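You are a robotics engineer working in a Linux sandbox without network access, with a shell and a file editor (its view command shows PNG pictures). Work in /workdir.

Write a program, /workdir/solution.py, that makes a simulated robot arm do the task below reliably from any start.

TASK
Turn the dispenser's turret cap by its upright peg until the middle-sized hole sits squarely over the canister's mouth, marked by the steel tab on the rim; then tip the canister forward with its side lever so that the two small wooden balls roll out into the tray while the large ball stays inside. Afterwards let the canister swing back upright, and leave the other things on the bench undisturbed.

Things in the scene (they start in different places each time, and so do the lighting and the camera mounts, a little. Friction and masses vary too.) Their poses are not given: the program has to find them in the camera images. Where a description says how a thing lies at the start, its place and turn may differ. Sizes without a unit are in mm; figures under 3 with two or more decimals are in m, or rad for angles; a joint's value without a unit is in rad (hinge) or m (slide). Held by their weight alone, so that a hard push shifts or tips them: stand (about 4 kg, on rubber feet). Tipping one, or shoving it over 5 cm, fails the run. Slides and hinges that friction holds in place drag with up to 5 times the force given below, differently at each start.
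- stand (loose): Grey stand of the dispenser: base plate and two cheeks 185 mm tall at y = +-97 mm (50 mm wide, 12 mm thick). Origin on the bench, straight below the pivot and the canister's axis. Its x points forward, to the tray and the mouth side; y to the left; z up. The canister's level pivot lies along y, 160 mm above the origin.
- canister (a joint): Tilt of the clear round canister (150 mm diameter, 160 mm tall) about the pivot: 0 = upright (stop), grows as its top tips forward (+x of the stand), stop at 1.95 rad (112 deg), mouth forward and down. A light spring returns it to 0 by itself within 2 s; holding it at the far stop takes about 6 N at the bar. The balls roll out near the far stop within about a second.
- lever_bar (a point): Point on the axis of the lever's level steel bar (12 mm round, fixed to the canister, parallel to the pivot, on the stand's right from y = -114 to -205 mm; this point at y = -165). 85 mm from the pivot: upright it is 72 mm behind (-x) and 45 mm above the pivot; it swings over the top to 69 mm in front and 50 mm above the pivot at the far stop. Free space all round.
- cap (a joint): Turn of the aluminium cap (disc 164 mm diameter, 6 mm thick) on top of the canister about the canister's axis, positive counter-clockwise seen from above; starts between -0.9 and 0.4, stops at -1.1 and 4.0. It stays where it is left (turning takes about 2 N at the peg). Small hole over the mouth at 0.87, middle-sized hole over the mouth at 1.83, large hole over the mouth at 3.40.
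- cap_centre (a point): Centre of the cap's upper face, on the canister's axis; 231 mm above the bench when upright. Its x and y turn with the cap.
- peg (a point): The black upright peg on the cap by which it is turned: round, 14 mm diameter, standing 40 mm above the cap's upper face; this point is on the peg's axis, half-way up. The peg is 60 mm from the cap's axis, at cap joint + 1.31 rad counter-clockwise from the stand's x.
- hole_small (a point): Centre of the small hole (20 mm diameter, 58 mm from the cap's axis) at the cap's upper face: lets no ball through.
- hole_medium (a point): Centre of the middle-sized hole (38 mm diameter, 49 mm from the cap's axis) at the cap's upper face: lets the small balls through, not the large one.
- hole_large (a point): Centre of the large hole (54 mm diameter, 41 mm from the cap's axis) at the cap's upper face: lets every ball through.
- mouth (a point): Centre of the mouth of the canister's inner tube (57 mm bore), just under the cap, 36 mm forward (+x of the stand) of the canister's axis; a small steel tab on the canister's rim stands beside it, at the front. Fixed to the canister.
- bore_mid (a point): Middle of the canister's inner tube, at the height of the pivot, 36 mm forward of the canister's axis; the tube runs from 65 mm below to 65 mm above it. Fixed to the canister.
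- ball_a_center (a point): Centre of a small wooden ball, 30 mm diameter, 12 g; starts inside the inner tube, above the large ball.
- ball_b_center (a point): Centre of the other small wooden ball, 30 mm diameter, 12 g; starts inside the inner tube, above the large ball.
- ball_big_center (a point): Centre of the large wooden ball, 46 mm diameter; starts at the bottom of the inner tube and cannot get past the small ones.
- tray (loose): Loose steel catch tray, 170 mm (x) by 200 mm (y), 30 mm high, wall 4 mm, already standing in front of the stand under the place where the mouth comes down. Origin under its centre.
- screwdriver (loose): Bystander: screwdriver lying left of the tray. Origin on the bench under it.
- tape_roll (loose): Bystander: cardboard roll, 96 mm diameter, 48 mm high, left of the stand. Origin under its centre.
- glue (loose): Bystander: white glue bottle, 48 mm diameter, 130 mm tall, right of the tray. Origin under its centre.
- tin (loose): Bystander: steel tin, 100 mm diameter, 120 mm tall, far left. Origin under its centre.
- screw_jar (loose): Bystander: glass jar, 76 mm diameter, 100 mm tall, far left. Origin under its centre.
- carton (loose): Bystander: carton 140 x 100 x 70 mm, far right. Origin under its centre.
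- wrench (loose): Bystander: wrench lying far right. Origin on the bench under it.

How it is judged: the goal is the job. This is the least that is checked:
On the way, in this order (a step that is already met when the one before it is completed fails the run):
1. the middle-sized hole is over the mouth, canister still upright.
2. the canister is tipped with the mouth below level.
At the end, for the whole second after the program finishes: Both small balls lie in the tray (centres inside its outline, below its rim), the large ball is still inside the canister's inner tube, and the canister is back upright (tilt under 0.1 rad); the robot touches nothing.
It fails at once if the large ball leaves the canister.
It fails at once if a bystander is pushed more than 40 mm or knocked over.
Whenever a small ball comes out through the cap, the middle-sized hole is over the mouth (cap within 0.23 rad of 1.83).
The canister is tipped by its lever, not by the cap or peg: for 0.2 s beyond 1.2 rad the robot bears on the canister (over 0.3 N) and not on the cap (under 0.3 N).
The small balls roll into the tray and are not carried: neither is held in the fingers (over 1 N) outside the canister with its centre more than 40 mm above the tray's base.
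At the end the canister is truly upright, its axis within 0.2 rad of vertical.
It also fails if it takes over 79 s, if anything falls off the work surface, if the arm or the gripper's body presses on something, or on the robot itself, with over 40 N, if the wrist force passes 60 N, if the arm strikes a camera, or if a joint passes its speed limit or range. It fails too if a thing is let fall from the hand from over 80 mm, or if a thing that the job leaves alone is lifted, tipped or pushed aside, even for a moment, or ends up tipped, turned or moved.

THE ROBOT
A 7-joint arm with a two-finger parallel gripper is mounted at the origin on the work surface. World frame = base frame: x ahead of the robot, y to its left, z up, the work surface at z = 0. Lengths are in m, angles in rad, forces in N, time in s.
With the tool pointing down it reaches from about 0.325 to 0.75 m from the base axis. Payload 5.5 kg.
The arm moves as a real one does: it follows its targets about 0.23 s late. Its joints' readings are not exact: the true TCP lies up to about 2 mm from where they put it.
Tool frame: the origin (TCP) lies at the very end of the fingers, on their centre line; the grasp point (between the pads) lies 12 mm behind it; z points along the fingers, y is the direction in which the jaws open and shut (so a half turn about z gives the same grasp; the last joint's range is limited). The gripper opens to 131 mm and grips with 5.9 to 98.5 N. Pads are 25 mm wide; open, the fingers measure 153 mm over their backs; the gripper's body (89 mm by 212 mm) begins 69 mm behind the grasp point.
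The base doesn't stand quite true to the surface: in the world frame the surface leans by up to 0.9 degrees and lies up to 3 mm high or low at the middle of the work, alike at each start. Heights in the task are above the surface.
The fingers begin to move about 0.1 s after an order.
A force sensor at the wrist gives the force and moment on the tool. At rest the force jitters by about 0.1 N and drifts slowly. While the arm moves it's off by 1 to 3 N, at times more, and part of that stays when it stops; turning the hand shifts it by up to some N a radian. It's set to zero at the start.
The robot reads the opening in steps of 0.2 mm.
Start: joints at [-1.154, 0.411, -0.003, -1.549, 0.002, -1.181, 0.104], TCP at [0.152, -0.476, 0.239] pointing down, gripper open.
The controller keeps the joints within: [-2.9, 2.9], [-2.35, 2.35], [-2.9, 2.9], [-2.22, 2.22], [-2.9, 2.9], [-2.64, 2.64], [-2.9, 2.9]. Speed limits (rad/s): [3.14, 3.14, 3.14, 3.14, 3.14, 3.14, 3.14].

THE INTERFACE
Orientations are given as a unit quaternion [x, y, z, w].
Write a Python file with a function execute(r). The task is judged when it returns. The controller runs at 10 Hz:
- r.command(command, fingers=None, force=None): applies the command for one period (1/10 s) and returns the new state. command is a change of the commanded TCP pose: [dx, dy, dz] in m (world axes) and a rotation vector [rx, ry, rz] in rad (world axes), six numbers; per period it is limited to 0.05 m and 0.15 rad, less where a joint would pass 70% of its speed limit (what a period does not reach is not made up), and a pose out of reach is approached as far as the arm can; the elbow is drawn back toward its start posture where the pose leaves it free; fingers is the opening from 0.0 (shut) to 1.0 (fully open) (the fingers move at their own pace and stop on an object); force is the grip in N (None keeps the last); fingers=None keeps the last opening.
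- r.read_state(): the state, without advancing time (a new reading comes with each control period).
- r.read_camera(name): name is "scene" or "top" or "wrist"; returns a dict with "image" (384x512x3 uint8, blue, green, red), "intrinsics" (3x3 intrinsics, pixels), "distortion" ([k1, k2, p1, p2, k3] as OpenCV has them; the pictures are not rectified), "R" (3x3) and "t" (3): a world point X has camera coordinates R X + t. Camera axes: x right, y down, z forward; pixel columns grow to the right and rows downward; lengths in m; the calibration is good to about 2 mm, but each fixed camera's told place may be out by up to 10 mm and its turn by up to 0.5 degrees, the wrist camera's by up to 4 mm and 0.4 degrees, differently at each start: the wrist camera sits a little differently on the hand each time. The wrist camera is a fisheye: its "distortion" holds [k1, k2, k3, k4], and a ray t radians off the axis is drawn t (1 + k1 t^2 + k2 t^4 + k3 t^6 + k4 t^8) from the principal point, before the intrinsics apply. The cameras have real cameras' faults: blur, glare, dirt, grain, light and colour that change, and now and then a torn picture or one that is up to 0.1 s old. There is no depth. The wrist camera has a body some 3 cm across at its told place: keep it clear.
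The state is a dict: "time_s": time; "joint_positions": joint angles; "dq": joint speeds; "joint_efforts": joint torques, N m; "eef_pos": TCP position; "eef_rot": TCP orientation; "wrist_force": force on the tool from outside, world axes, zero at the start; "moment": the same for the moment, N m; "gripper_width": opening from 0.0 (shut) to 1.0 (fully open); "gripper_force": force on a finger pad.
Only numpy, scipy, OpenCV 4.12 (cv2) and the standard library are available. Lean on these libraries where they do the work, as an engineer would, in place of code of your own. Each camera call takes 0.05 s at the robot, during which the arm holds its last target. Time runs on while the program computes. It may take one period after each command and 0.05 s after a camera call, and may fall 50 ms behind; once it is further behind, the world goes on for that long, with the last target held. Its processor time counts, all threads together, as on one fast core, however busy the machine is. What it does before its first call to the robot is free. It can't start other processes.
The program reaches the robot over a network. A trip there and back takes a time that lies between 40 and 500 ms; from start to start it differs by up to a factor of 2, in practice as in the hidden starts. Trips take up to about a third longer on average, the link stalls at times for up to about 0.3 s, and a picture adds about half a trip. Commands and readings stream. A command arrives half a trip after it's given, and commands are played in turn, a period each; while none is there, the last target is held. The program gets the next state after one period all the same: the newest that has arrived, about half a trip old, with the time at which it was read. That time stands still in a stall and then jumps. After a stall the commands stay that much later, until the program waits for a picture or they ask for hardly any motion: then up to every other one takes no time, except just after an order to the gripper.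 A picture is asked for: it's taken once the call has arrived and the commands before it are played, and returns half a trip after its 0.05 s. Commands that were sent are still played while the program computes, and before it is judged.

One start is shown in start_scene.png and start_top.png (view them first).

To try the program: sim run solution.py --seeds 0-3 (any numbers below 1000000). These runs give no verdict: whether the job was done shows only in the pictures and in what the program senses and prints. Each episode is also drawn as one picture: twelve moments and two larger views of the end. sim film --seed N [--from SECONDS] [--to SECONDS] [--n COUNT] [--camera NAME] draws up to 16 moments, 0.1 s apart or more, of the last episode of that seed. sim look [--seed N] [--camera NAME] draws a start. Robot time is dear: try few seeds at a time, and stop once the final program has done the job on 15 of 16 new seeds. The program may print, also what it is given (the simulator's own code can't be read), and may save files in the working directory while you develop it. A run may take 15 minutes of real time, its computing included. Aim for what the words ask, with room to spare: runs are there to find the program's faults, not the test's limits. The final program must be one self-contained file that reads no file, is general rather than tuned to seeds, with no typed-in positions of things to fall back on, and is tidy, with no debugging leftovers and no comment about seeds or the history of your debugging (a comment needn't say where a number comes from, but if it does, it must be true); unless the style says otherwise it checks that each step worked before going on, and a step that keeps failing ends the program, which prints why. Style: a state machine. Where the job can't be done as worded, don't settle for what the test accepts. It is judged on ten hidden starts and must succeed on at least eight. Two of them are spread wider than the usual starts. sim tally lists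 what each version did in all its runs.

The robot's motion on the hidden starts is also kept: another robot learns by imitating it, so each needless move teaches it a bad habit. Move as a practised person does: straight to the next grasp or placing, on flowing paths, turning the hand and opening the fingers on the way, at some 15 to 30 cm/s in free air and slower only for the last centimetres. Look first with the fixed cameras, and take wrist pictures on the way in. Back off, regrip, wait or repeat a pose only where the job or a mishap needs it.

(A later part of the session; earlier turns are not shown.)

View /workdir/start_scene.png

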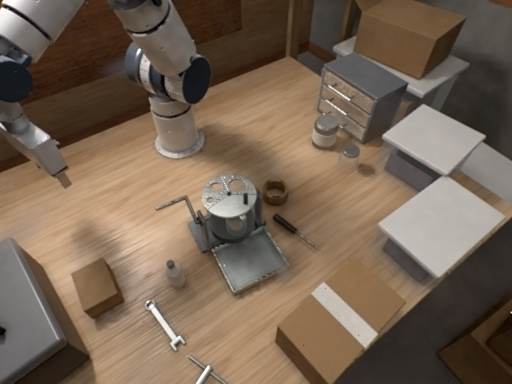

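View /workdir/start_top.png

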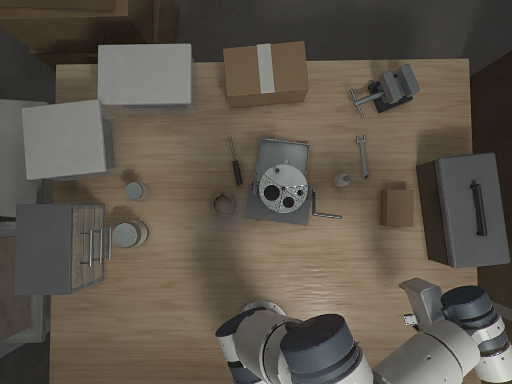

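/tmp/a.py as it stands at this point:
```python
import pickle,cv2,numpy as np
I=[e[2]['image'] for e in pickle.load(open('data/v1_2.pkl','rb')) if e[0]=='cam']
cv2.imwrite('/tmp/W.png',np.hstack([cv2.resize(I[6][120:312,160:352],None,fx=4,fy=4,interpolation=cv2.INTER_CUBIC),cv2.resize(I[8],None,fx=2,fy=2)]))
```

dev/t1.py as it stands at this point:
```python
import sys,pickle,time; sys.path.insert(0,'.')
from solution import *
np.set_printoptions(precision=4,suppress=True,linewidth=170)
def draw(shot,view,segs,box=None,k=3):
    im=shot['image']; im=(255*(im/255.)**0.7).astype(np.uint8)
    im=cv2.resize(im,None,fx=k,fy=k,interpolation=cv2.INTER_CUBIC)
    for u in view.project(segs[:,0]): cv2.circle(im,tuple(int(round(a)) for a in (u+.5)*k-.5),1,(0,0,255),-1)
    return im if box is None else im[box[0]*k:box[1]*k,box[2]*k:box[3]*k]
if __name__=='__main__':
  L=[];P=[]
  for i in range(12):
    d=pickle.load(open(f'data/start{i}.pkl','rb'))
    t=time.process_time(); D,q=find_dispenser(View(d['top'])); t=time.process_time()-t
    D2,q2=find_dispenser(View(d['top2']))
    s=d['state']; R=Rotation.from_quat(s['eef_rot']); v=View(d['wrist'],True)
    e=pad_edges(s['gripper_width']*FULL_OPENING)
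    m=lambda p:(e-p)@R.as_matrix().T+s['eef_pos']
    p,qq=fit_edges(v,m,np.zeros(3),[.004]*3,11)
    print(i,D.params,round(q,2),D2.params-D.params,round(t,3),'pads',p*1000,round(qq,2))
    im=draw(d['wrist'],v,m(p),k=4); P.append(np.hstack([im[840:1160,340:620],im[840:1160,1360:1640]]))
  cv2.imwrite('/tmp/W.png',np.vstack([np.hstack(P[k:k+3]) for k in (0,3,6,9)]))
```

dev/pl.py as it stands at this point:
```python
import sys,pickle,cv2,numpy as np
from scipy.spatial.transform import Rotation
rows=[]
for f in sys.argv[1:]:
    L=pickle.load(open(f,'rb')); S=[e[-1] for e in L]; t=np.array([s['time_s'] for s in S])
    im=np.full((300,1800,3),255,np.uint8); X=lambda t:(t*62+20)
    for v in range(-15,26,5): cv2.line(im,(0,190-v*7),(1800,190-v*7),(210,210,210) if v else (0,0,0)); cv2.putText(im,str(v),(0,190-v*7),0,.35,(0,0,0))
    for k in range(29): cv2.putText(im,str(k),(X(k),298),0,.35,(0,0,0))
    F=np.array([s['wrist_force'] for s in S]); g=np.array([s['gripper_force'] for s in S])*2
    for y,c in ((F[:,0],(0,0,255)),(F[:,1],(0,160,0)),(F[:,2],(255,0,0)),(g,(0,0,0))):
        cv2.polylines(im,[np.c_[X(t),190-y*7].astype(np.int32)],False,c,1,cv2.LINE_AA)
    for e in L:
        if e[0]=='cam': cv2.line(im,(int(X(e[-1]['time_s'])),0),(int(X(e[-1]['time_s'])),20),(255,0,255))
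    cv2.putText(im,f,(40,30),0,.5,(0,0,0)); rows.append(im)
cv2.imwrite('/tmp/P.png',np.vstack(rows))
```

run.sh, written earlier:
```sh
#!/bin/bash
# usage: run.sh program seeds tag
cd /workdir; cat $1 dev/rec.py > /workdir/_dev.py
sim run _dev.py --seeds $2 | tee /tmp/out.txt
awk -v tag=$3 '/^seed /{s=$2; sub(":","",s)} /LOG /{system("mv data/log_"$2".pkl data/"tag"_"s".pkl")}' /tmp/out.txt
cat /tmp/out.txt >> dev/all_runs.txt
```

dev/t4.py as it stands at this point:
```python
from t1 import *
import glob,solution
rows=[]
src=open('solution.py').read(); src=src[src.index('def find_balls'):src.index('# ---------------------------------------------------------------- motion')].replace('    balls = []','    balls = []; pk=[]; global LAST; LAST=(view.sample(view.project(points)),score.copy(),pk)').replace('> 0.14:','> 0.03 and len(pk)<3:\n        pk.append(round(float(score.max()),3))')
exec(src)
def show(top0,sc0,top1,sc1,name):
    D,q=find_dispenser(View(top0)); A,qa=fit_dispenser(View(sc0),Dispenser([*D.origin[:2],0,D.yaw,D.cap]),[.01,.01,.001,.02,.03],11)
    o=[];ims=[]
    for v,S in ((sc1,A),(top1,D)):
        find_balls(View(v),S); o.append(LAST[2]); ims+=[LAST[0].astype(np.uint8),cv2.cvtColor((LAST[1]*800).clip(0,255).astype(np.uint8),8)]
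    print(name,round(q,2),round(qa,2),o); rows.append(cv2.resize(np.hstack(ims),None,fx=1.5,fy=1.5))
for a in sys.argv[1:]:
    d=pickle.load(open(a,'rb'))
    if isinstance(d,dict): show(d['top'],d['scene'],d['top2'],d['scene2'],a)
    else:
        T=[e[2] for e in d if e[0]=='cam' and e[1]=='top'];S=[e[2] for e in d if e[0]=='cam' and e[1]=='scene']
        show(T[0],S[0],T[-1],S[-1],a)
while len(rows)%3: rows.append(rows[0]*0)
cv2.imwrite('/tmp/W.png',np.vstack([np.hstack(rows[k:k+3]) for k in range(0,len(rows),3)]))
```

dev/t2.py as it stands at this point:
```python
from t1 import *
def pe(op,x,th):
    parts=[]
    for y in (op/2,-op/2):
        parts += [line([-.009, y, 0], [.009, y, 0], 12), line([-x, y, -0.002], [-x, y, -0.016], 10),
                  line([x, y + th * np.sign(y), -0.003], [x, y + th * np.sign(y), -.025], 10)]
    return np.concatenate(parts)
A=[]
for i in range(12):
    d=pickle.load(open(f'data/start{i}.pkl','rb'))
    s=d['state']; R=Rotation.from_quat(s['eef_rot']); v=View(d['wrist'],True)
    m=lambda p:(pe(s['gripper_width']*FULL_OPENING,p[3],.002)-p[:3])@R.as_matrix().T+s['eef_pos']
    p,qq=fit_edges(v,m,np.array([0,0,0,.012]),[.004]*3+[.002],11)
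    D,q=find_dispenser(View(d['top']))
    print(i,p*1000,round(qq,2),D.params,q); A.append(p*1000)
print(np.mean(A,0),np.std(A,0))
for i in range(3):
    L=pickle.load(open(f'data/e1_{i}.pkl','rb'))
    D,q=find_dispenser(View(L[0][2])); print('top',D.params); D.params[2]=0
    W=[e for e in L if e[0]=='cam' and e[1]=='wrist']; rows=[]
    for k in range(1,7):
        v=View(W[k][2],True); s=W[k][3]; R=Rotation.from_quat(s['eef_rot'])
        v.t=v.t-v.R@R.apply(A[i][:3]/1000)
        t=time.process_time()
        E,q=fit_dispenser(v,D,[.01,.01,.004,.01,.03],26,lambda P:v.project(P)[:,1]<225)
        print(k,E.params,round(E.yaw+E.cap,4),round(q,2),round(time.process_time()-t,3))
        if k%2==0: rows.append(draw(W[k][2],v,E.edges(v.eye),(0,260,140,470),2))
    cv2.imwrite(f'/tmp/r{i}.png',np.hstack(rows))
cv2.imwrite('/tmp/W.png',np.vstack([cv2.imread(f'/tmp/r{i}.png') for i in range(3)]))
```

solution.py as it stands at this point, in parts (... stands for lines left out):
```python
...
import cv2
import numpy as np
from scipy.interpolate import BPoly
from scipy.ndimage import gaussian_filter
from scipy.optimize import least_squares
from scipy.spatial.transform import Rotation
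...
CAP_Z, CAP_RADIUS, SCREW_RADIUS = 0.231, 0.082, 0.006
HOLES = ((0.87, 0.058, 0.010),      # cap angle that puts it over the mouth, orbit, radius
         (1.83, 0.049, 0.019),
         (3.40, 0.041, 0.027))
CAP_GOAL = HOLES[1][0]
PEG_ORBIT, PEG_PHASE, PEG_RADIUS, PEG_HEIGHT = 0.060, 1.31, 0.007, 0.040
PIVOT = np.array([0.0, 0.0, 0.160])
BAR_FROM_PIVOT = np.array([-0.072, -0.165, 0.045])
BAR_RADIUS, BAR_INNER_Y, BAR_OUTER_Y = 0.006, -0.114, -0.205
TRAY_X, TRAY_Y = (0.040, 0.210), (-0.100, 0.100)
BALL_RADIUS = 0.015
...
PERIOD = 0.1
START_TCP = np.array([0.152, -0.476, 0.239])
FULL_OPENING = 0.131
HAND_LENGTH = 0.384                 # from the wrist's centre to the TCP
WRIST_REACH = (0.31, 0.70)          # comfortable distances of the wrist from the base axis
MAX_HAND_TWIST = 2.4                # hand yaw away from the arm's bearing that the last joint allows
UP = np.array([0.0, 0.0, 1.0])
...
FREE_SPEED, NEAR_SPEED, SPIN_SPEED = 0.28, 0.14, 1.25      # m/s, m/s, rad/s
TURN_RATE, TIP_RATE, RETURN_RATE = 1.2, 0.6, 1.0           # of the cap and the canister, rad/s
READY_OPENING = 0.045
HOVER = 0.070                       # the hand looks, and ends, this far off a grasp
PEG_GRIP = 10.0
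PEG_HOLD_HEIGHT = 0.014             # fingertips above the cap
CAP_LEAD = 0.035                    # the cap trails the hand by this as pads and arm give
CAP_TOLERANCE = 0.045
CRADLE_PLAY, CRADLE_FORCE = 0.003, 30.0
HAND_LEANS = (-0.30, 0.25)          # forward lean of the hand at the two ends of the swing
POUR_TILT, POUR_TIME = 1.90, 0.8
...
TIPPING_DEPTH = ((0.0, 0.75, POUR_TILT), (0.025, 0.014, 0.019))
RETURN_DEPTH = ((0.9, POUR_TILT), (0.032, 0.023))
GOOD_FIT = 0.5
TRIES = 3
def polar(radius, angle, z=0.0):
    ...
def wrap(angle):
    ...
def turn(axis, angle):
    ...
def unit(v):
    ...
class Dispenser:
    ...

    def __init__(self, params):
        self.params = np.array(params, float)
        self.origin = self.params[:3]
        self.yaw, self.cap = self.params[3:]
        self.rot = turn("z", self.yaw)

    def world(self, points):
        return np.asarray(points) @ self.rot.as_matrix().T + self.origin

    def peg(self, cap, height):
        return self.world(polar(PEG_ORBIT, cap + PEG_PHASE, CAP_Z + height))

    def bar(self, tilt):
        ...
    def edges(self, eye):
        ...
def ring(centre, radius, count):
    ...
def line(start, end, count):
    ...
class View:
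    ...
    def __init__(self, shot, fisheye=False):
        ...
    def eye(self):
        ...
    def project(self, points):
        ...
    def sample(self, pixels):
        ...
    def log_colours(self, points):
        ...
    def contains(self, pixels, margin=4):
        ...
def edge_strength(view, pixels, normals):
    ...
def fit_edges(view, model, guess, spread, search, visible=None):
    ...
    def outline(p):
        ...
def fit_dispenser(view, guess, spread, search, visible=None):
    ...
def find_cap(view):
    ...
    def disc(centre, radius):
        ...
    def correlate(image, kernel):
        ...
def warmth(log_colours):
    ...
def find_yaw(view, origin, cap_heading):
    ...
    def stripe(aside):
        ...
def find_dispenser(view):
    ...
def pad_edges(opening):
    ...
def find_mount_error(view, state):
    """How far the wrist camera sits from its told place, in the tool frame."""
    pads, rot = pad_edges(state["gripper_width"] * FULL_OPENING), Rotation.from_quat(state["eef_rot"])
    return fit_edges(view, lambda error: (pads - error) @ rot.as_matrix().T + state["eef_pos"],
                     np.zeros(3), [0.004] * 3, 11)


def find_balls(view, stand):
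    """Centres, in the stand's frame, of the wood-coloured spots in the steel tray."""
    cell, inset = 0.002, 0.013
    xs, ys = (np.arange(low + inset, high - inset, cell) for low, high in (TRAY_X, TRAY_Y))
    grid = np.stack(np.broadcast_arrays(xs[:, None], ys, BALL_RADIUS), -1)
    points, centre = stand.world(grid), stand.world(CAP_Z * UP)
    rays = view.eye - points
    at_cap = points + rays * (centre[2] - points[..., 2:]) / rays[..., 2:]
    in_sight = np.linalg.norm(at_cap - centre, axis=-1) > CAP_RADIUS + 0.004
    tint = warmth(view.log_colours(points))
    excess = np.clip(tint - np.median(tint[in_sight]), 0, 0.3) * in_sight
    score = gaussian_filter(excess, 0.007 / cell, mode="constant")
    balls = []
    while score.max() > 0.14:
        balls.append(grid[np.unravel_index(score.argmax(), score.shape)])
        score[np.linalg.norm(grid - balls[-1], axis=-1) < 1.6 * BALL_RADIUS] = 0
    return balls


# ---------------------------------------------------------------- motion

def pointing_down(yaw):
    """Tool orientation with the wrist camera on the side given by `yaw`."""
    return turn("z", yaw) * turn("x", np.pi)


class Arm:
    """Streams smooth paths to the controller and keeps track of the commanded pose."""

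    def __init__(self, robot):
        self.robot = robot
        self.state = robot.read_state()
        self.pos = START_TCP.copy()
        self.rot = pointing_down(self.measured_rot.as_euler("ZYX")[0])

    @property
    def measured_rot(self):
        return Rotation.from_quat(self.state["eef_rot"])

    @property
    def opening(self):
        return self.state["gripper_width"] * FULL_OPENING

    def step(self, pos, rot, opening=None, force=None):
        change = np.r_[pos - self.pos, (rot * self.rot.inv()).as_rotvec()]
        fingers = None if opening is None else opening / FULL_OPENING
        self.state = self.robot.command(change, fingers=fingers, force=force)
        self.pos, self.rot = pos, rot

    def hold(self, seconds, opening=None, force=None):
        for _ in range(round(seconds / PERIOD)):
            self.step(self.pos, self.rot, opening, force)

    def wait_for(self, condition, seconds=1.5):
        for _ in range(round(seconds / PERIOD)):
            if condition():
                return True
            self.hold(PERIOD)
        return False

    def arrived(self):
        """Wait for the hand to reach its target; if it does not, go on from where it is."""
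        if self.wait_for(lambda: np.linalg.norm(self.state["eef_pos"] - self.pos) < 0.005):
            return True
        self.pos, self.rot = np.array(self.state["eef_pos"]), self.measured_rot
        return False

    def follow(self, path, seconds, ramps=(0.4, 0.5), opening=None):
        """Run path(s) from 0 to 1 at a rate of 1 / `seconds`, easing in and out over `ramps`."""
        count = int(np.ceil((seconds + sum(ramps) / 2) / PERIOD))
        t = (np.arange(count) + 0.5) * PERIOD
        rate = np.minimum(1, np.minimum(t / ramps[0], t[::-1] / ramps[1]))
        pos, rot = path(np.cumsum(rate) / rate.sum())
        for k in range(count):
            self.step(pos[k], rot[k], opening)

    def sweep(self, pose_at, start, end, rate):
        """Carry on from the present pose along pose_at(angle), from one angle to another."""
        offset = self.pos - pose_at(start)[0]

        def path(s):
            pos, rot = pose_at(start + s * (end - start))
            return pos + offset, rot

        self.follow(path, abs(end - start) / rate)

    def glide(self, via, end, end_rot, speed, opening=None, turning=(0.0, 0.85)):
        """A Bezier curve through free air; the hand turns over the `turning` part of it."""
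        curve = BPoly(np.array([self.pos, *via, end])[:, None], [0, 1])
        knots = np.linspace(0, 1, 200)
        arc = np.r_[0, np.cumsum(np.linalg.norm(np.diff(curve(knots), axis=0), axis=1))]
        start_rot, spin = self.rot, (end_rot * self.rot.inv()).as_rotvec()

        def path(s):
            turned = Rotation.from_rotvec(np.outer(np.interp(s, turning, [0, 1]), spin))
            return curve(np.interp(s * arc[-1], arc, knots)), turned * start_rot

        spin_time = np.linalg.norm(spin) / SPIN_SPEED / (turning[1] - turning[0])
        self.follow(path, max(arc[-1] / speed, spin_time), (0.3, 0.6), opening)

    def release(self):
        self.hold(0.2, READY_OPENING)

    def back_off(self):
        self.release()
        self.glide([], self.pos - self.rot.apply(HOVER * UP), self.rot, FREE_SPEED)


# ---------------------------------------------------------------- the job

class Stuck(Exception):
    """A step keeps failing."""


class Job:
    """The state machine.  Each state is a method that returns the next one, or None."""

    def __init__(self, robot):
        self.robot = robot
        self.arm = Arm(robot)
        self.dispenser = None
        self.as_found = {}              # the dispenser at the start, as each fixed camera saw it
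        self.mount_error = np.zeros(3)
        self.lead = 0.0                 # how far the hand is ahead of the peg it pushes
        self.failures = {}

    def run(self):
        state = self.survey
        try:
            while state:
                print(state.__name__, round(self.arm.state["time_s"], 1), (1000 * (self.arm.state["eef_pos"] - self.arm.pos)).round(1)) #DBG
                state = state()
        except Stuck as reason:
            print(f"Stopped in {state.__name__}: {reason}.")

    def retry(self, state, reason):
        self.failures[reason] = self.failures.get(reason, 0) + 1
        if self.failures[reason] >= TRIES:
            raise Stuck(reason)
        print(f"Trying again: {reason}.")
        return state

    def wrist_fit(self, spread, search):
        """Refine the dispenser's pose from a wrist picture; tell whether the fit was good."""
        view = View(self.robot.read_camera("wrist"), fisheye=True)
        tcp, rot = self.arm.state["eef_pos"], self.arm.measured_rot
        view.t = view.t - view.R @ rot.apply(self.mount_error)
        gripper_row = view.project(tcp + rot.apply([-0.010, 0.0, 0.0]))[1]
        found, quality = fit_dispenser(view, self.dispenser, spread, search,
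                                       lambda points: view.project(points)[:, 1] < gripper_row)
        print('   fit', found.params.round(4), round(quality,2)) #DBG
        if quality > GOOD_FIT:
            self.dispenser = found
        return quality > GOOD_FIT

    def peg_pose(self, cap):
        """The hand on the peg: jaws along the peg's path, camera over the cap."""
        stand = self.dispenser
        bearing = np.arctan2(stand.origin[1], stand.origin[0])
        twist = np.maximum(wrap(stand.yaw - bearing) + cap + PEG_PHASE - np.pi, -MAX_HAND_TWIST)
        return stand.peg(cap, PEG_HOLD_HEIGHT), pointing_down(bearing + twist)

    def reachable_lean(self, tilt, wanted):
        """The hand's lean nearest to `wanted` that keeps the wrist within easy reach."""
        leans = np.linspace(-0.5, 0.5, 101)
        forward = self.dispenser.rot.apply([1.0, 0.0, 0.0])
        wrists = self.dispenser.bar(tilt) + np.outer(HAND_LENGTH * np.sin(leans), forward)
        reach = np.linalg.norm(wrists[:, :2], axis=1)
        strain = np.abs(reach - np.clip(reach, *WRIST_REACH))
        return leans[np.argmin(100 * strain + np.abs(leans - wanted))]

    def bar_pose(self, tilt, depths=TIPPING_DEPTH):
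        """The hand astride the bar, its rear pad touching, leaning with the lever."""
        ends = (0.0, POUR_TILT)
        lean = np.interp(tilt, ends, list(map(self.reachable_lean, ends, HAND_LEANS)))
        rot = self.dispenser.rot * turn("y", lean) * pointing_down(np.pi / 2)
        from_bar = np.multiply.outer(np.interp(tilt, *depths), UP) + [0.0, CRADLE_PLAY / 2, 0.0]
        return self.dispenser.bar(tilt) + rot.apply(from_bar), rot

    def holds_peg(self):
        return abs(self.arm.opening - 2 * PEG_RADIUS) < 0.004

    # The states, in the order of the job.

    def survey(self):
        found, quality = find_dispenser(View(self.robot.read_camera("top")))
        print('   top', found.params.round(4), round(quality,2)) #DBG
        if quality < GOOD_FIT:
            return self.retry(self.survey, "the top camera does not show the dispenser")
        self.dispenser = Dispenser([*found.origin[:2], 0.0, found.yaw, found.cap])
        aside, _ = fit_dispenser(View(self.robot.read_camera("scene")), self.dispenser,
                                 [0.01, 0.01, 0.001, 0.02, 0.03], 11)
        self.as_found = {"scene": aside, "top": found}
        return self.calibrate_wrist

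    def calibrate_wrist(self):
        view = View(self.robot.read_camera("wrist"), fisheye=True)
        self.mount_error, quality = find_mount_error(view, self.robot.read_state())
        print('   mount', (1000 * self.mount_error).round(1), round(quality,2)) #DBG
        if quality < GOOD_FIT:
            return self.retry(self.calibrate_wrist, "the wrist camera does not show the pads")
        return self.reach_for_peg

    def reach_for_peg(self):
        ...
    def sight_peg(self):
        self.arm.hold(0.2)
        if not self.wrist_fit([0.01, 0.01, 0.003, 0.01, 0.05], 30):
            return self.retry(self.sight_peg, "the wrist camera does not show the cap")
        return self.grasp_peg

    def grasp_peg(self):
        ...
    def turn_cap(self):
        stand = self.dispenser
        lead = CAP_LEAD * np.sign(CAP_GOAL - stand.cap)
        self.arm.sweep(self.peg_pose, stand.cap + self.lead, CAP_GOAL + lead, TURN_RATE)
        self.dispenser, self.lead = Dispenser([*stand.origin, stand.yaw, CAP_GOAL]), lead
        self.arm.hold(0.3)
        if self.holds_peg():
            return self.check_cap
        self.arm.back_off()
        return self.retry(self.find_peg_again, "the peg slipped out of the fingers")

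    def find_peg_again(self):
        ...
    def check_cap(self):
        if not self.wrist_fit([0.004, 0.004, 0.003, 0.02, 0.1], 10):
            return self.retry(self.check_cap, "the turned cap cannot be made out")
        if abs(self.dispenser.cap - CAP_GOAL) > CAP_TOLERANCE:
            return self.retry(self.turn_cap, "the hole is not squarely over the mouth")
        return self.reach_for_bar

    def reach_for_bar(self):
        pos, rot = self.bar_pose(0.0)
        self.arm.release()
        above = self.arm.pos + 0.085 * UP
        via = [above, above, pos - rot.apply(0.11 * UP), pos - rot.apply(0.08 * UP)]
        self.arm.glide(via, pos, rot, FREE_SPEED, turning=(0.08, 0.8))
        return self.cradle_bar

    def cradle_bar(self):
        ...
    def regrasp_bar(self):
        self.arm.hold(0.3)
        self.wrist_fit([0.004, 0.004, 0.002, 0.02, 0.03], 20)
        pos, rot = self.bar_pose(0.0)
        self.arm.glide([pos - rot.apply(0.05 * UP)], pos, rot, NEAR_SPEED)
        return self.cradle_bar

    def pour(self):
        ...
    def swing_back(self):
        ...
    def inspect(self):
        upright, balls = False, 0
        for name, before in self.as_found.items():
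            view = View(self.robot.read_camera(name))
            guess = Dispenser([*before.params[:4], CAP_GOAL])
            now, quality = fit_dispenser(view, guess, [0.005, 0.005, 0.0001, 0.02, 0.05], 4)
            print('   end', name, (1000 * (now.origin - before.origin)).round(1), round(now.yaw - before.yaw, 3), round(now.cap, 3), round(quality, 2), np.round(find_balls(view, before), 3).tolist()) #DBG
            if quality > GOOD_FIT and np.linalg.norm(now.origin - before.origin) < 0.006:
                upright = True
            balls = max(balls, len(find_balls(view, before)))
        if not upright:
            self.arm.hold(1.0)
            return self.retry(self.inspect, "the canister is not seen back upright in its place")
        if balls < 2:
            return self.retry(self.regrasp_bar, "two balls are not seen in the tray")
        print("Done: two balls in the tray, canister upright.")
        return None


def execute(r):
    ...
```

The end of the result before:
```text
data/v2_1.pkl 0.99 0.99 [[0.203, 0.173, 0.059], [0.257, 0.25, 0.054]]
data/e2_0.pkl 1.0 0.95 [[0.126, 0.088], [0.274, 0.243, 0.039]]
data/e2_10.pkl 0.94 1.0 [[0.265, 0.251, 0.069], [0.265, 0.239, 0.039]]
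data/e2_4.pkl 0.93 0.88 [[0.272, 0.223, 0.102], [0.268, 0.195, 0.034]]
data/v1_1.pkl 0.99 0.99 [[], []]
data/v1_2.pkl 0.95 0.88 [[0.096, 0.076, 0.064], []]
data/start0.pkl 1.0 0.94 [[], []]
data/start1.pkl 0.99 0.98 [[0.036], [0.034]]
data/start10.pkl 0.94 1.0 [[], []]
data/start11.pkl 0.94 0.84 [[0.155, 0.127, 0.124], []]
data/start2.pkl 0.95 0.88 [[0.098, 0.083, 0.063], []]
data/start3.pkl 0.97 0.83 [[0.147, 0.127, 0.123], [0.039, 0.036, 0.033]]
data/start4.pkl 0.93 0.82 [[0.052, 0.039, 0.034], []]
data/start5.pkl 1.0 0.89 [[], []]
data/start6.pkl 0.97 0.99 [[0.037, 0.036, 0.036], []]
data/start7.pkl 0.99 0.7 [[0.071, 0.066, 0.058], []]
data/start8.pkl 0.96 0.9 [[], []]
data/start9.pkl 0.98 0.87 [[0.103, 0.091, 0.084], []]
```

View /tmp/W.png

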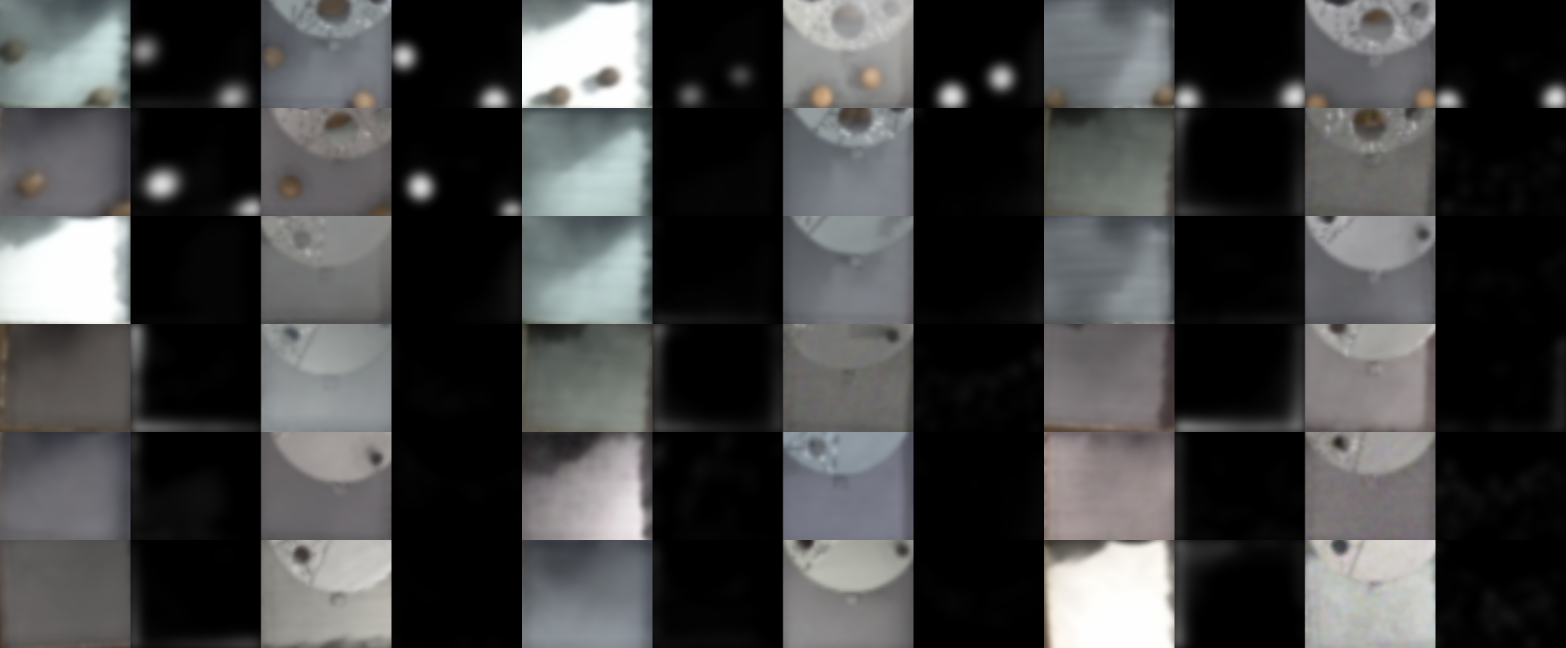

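```bash
cd /workdir; python3 - <<'E'
s=open('solution.py').read()
def rep(a,b):
    global s
    assert a in s,a
    s=s.replace(a,b)
def between(a,b,new):
    global s
    i=s.index(a); j=s.index(b,i); s=s[:i]+new+s[j:]
between('def find_balls','# ---------------------------------------------------------------- motion','''def count_balls(before, after, stand):
    """How many wood-coloured spots have turned up in the steel tray between two pictures."""
    cell, inset = 0.002, 0.005
    xs, ys = (np.arange(low + inset, high - inset, cell) for low, high in (TRAY_X, TRAY_Y))
    points = stand.world(np.stack(np.broadcast_arrays(xs[:, None], ys, BALL_RADIUS), -1))
    rays, cap_centre = after.eye - points, stand.world(CAP_Z * UP)
    at_cap = points + rays * (cap_centre[2] - points[..., 2:]) / rays[..., 2:]
    in_sight = np.linalg.norm(at_cap - cap_centre, axis=-1) > CAP_RADIUS + 0.004
    change = warmth(after.log_colours(points)) - warmth(before.log_colours(points))
    change = np.clip(change - np.median(change[in_sight]), -0.3, 0.3) * in_sight
    score = gaussian_filter(change, 0.007 / cell, mode="constant")
    count = 0
    while score.max() > 0.11:
        spot = points[np.unravel_index(score.argmax(), score.shape)]
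        score[np.linalg.norm(points - spot, axis=-1) < 1.7 * BALL_RADIUS] = 0
        count += 1
    return count


''')
rep("self.as_found = {}              # the dispenser at the start, as each fixed camera saw it","self.at_start = {}              # each fixed camera's first picture and the dispenser in it")
between('    def wrist_fit','    def peg_pose','''    def wrist_view(self):
        view = View(self.robot.read_camera("wrist"), fisheye=True)
        view.t = view.t - view.R @ self.arm.measured_rot.apply(self.mount_error)
        return view

    def refine(self, view, guess, spread, search):
        """Take the dispenser's pose from a wrist view if the fit is good; tell whether it was."""
        between_pads = self.arm.state["eef_pos"] + self.arm.measured_rot.apply([-0.010, 0.0, 0.0])
        gripper_row = view.project(between_pads)[1]
        found, quality = fit_dispenser(view, guess, spread, search,
                                       lambda points: view.project(points)[:, 1] < gripper_row)
        print('   fit', found.params.round(4), round(quality,2)) #DBG
        if quality > GOOD_FIT:
            self.dispenser = found
        return quality > GOOD_FIT

''')
rep('''    # The states, in''','''    def hole_over_mouth(self):
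        return abs(self.dispenser.cap - CAP_GOAL) < CAP_TOLERANCE

    # The states, in''')
between('    def survey','    def calibrate_wrist','''    def survey(self):
        top = View(self.robot.read_camera("top"))
        from_top, quality = find_dispenser(top)
        print('   top', from_top.params.round(4), round(quality,2)) #DBG
        if quality < GOOD_FIT:
            return self.retry(self.survey, "the top camera does not show the dispenser")
        self.dispenser = Dispenser([*from_top.origin[:2], 0.0, from_top.yaw, from_top.cap])
        scene = View(self.robot.read_camera("scene"))
        from_scene, _ = fit_dispenser(scene, self.dispenser, [0.01, 0.01, 0.001, 0.02, 0.03], 11)
        self.at_start = {"top": (top, from_top), "scene": (scene, from_scene)}
        return self.calibrate_wrist

''')
rep('self.wrist_fit([0.01, 0.01, 0.003, 0.01, 0.05], 30)','self.refine(self.wrist_view(), self.dispenser, [0.01, 0.01, 0.003, 0.01, 0.05], 30)')
between('        self.dispenser, self.lead = Disp','    def reach_for_bar','''        self.dispenser, self.lead = stand.with_cap(CAP_GOAL), lead
        self.arm.hold(0.3)
        return self.check_cap

    def check_cap(self):
        spread = [0.004, 0.004, 0.003, 0.02, 0.1]
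        if not (self.holds_peg() and self.refine(self.wrist_view(), self.dispenser, spread, 10)):
            self.arm.back_off()
            return self.retry(self.find_peg_again, "lost track of the cap while turning it")
        if not self.hole_over_mouth():
            return self.retry(self.turn_cap, "the hole is not squarely over the mouth")
        return self.reach_for_bar

    def find_peg_again(self):
        self.arm.hold(0.3)
        view = self.wrist_view()
        cap = CAP_GOAL + wrap(find_cap(view)[1] - self.dispenser.yaw - CAP_GOAL)
        if not self.refine(view, self.dispenser.with_cap(cap), [0.01, 0.01, 0.003, 0.02, 0.1], 20):
            return self.retry(self.find_peg_again, "the wrist camera does not show the cap")
        return self.reach_for_bar if self.hole_over_mouth() else self.reach_for_peg

''')
rep('''    def world(self, points):''','''    def with_cap(self, cap):
        return Dispenser([*self.origin, self.yaw, cap])

    def world(self, points):''')
rep('above = self.arm.pos + 0.085 * UP','above = self.dispenser.peg(CAP_GOAL, PEG_HEIGHT + 0.06)')
rep('self.wrist_fit([0.004, 0.004, 0.002, 0.02, 0.03], 20)','self.refine(self.wrist_view(), self.dispenser, [0.004, 0.004, 0.002, 0.02, 0.03], 10)')
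between('        for name, before in self.as_found','        if not upright','''        for name, (first_view, stand) in self.at_start.items():
            view = View(self.robot.read_camera(name))
            now, quality = fit_dispenser(view, stand.with_cap(CAP_GOAL),
                                         [0.005, 0.005, 0.0001, 0.02, 0.05], 4)
            print('   end', name, (1000 * (now.origin - stand.origin)).round(1), round(now.yaw - stand.yaw, 3), round(now.cap, 3), round(quality, 2), count_balls(first_view, view, stand)) #DBG
            upright |= quality > GOOD_FIT and np.linalg.norm(now.origin - stand.origin) < 0.006
            balls = max(balls, count_balls(first_view, view, stand))
''')
open('solution.py','w').write(s)
E
cat > dev/t4.py <<'E'
from t1 import *
src=open('solution.py').read(); src=src[src.index('def count_balls'):src.index('# ---------------------------------------------------------------- motion')].replace('    count = 0','    count = 0; pk=[]').replace('> 0.11:','> 0.03 and len(pk)<3:\n        pk.append(round(float(score.max()),3))').replace('return count','return pk')
exec(src)
def show(top0,sc0,top1,sc1,name):
    D,q=find_dispenser(View(top0)); A,qa=fit_dispenser(View(sc0),Dispenser([*D.origin[:2],0,D.yaw,D.cap]),[.01,.01,.001,.02,.03],11)
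    print(name,round(q,2),round(qa,2),count_balls(View(top0),View(top1),D),count_balls(View(sc0),View(sc1),A))
for a in sys.argv[1:]:
    d=pickle.load(open(a,'rb'))
    T=[e[2] for e in d if e[0]=='cam' and e[1]=='top'];S=[e[2] for e in d if e[0]=='cam' and e[1]=='scene']
    show(T[0],S[0],T[-1],S[-1],a)
E
python3 dev/t4.py data/v2_1.pkl data/e2_*.pkl data/v1_*.pkl
cat > /tmp/a.py <<'E'
import sys; sys.path.insert(0,'dev')
from t1 import *
for i in range(3):
    L=[e for e in pickle.load(open(f'data/e1_{i}.pkl','rb')) if e[0]=='cam']
    D,_=find_dispenser(View(L[0][2])); v=View(L[5][2],True); print(D.yaw+D.cap,find_cap(v))
    D=Dispenser([*D.origin[:2],0,D.yaw,D.cap])
    print([round(fit_dispenser(v,D.with_cap(D.cap+d),[.01,.01,.003,.01,.05],30,lambda P:v.project(P)[:,1]<240)[1],2) for d in (0,.1,.2,.4,1,2,3)])
E
python3 /tmp/a.py
dev/run.sh solution.py 3,5,7,9 v3;  python3 dev/pl.py data/v3_{3,5,7,9}.pkl
```

View /tmp/P.png

```text
data/v2_1.pkl 0.99 0.99 [0.271, 0.253, 0.033] [0.194, 0.176, 0.05]
data/e2_0.pkl 1.0 0.95 [0.277, 0.245, 0.037] [0.125, 0.083]
data/e2_10.pkl 0.94 1.0 [0.282, 0.275, 0.051] [0.265, 0.264, 0.045]
data/e2_4.pkl 0.93 0.88 [0.269, 0.254] [0.278, 0.268, 0.112]
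data/v1_1.pkl 0.99 0.99 [0.092] [0.063]
data/v1_2.pkl 0.95 0.88 [] []
0.6879420526427029 (array([0.568, 0.048, 0.   ]), np.float64(0.6544984694978733))
[np.float64(0.8), np.float64(0.81), np.float64(0.56), np.float64(0.51), np.float64(0.54), np.float64(0.55), np.float64(0.51)]
-0.09056332797982541 (array([0.476, 0.08 , 0.   ]), np.float64(-0.130899693899575))
[np.float64(0.96), np.float64(0.96), np.float64(0.8), np.float64(0.67), np.float64(0.67), np.float64(0.68), np.float64(0.67)]
-0.5757315232582345 (array([0.528, 0.   , 0.   ]), np.float64(-0.5235987755982991))
[np.float64(0.96), np.float64(0.92), np.float64(0.55), np.float64(0.65), np.float64(0.65), np.float64(0.66), np.float64(0.64)]
seed 3: ran (19.82 s, 0.14 s of it while the program computed)
  peaks (forces smoothed over 0.04 s; joint_speed as a share of its limit): {'wrist_N': 22.49, 'joint_speed': 0.59}
  printed:
    survey 0.0 [-0.7  4.  -6.3]
       top [ 0.5126  0.0225 -0.0097 -0.1614  0.0917] 0.97
    calibrate_wrist 0.0 [-0.7  4.  -6.3]
       mount [-0.5 -1.1  2.2] 1.0
    reach_for_peg 0.0 [-0.7  4.  -6.3]
    sight_peg 3.5 [-12.5 -17.4   7.9]
       fit [ 0.5121  0.0298 -0.0042 -0.1619  0.0982] 0.97
    grasp_peg 3.7 [-4.1 -3.8  1.6]
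    turn_cap 5.2 [-0.  -0.3  0.3]
    check_cap 7.5 [-0.3  2.2 -1.3]
       fit [ 0.5112  0.0299 -0.0032 -0.1544  1.8249] 0.98
    reach_for_bar 7.5 [-0.3  2.2 -1.3]
    cradle_bar 10.1 [ 0.3  2.6 15.5]
    pour 10.3 [0.3 0.8 3.8]
    swing_back 14.8 [-1.   0.9  0.7]
    inspect 18.1 [  8.8  -0.5 -35.1]
       end top [ 0.2  0.1 -0. ] 0.029 1.808 0.82 2
       end scene [-0.5  0.1 -0. ] -0.01 1.877 0.82 3
    Done: two balls in the tray, canister upright.
    LOG 7885e8
seed 5: ran (19.66 s, 0.05 s of it while the program computed)
  peaks (forces smoothed over 0.04 s; joint_speed as a share of its limit): {'wrist_N': 21.48, 'joint_speed': 0.63}
  printed:
    survey 0.0 [-0.7  4.  -6.3]
       top [ 0.5196 -0.0424 -0.0173 -0.0376  0.3847] 1.0
    calibrate_wrist 0.0 [-0.7  4.  -6.3]
       mount [-3.2 -1.9 -1. ] 1.0
    reach_for_peg 0.0 [-0.7  4.  -6.3]
    sight_peg 3.3 [-18.3 -22.7  10.3]
       fit [ 0.5192 -0.0409 -0.0039 -0.0381  0.3941] 0.95
    grasp_peg 3.5 [-6.4 -5.9  3.4]
    turn_cap 5.1 [ 0.1 -0.3  0.3]
    check_cap 7.1 [ 0.1  4.6 -1.7]
       fit [ 0.5186 -0.0418 -0.0026 -0.0325  1.7974] 0.94
    reach_for_bar 7.1 [ 0.1  4.6 -1.7]
    cradle_bar 9.7 [-3.   2.7 26.8]
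    pour 10.0 [-0.4 -0.1  3.8]
    swing_back 14.5 [-0.4 -0.1  1.4]
    inspect 17.9 [  8.1  -0.  -28. ]
       end top [-0.1  0.1 -0. ] 0.007 1.793 0.91 2
       end scene [-0.6 -0.7 -0. ] 0.006 1.831 0.98 2
    Done: two balls in the tray, canister upright.
    LOG c83a44
seed 7: ran (20.67 s, 0.09 s of it while the program computed)
  peaks (forces smoothed over 0.04 s; joint_speed as a share of its limit): {'wrist_N': 19.5, 'joint_speed': 0.44}
  printed:
    survey 0.0 [-0.7  4.  -6.3]
       top [ 0.5869  0.0441 -0.0172 -0.3928  0.0578] 0.99
    calibrate_wrist 0.0 [-0.7  4.  -6.3]
       mount [ 0.2 -0.1  1.3] 1.0
    reach_for_peg 0.0 [-0.7  4.  -6.3]
    sight_peg 3.8 [-30.  -36.3  11.1]
       fit [ 0.5864  0.0467 -0.0044 -0.3933  0.0622] 0.94
    grasp_peg 4.0 [-10.7 -12.1   5.4]
    turn_cap 5.7 [ 0.  -0.2  0.4]
    check_cap 8.0 [ 1.4  4.6 -1.7]
       fit [ 0.5858  0.047  -0.0037 -0.4001  1.8164] 0.97
    reach_for_bar 8.0 [ 1.4  4.6 -1.7]
    cradle_bar 10.6 [-1.3  3.2 20.3]
    pour 10.8 [0.3 0.1 3. ]
    swing_back 15.3 [-0.2  1.4  0.8]
    inspect 18.8 [ 10.2  -5.8 -46. ]
       end top [ 0.3 -0.1  0. ] -0.065 1.905 0.84 2
       end scene [-0.7  1.1 -0. ] -0.038 1.863 0.91 2
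    Done: two balls in the tray, canister upright.
    LOG cf58ff
seed 9: ran (20.07 s, 0.09 s of it while the program computed)
  peaks (forces smoothed over 0.04 s; joint_speed as a share of its limit): {'wrist_N': 21.79, 'joint_speed': 0.62}
  printed:
    survey 0.0 [-0.6  3.9 -6.3]
       top [ 0.5099  0.0664 -0.0137  0.3943  0.0916] 0.98
    calibrate_wrist 0.0 [-0.6  3.9 -6.3]
       mount [-0.6 -2.6  1.2] 1.0
    reach_for_peg 0.0 [-0.6  3.9 -6.3]
    sight_peg 3.5 [-15.4 -24.2  10. ]
       fit [ 0.5009  0.0605 -0.0026  0.3941  0.1015] 0.91
    grasp_peg 3.8 [-5.1 -4.4  2.7]
    turn_cap 5.3 [ 0.2 -0.3  0.3]
    check_cap 7.6 [-1.   3.2 -0.9]
       fit [ 0.5002  0.0606 -0.0021  0.4039  1.8175] 0.96
    reach_for_bar 7.6 [-1.   3.2 -0.9]
    cradle_bar 10.2 [-3.9 -2.2 19.5]
    pour 10.5 [-0.1 -0.6  1.8]
    swing_back 15.0 [0.1 0.3 2.1]
    inspect 18.3 [  8.6   5.1 -31.7]
       end top [-0.1  0.3 -0. ] -0.025 1.853 0.84 2
       end scene [-1.1 -0.4  0. ] 0.002 1.8 0.9 2
    Done: two balls in the tray, canister upright.
    LOG e3c841
seed 3 drawn, picture: /workdir/pics/film_25_3.png
seed 5 drawn, picture: /workdir/pics/film_25_5.png
seed 7 drawn, picture: /workdir/pics/film_25_7.png
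seed 9 drawn, picture: /workdir/pics/film_25_9.png
4 run
```

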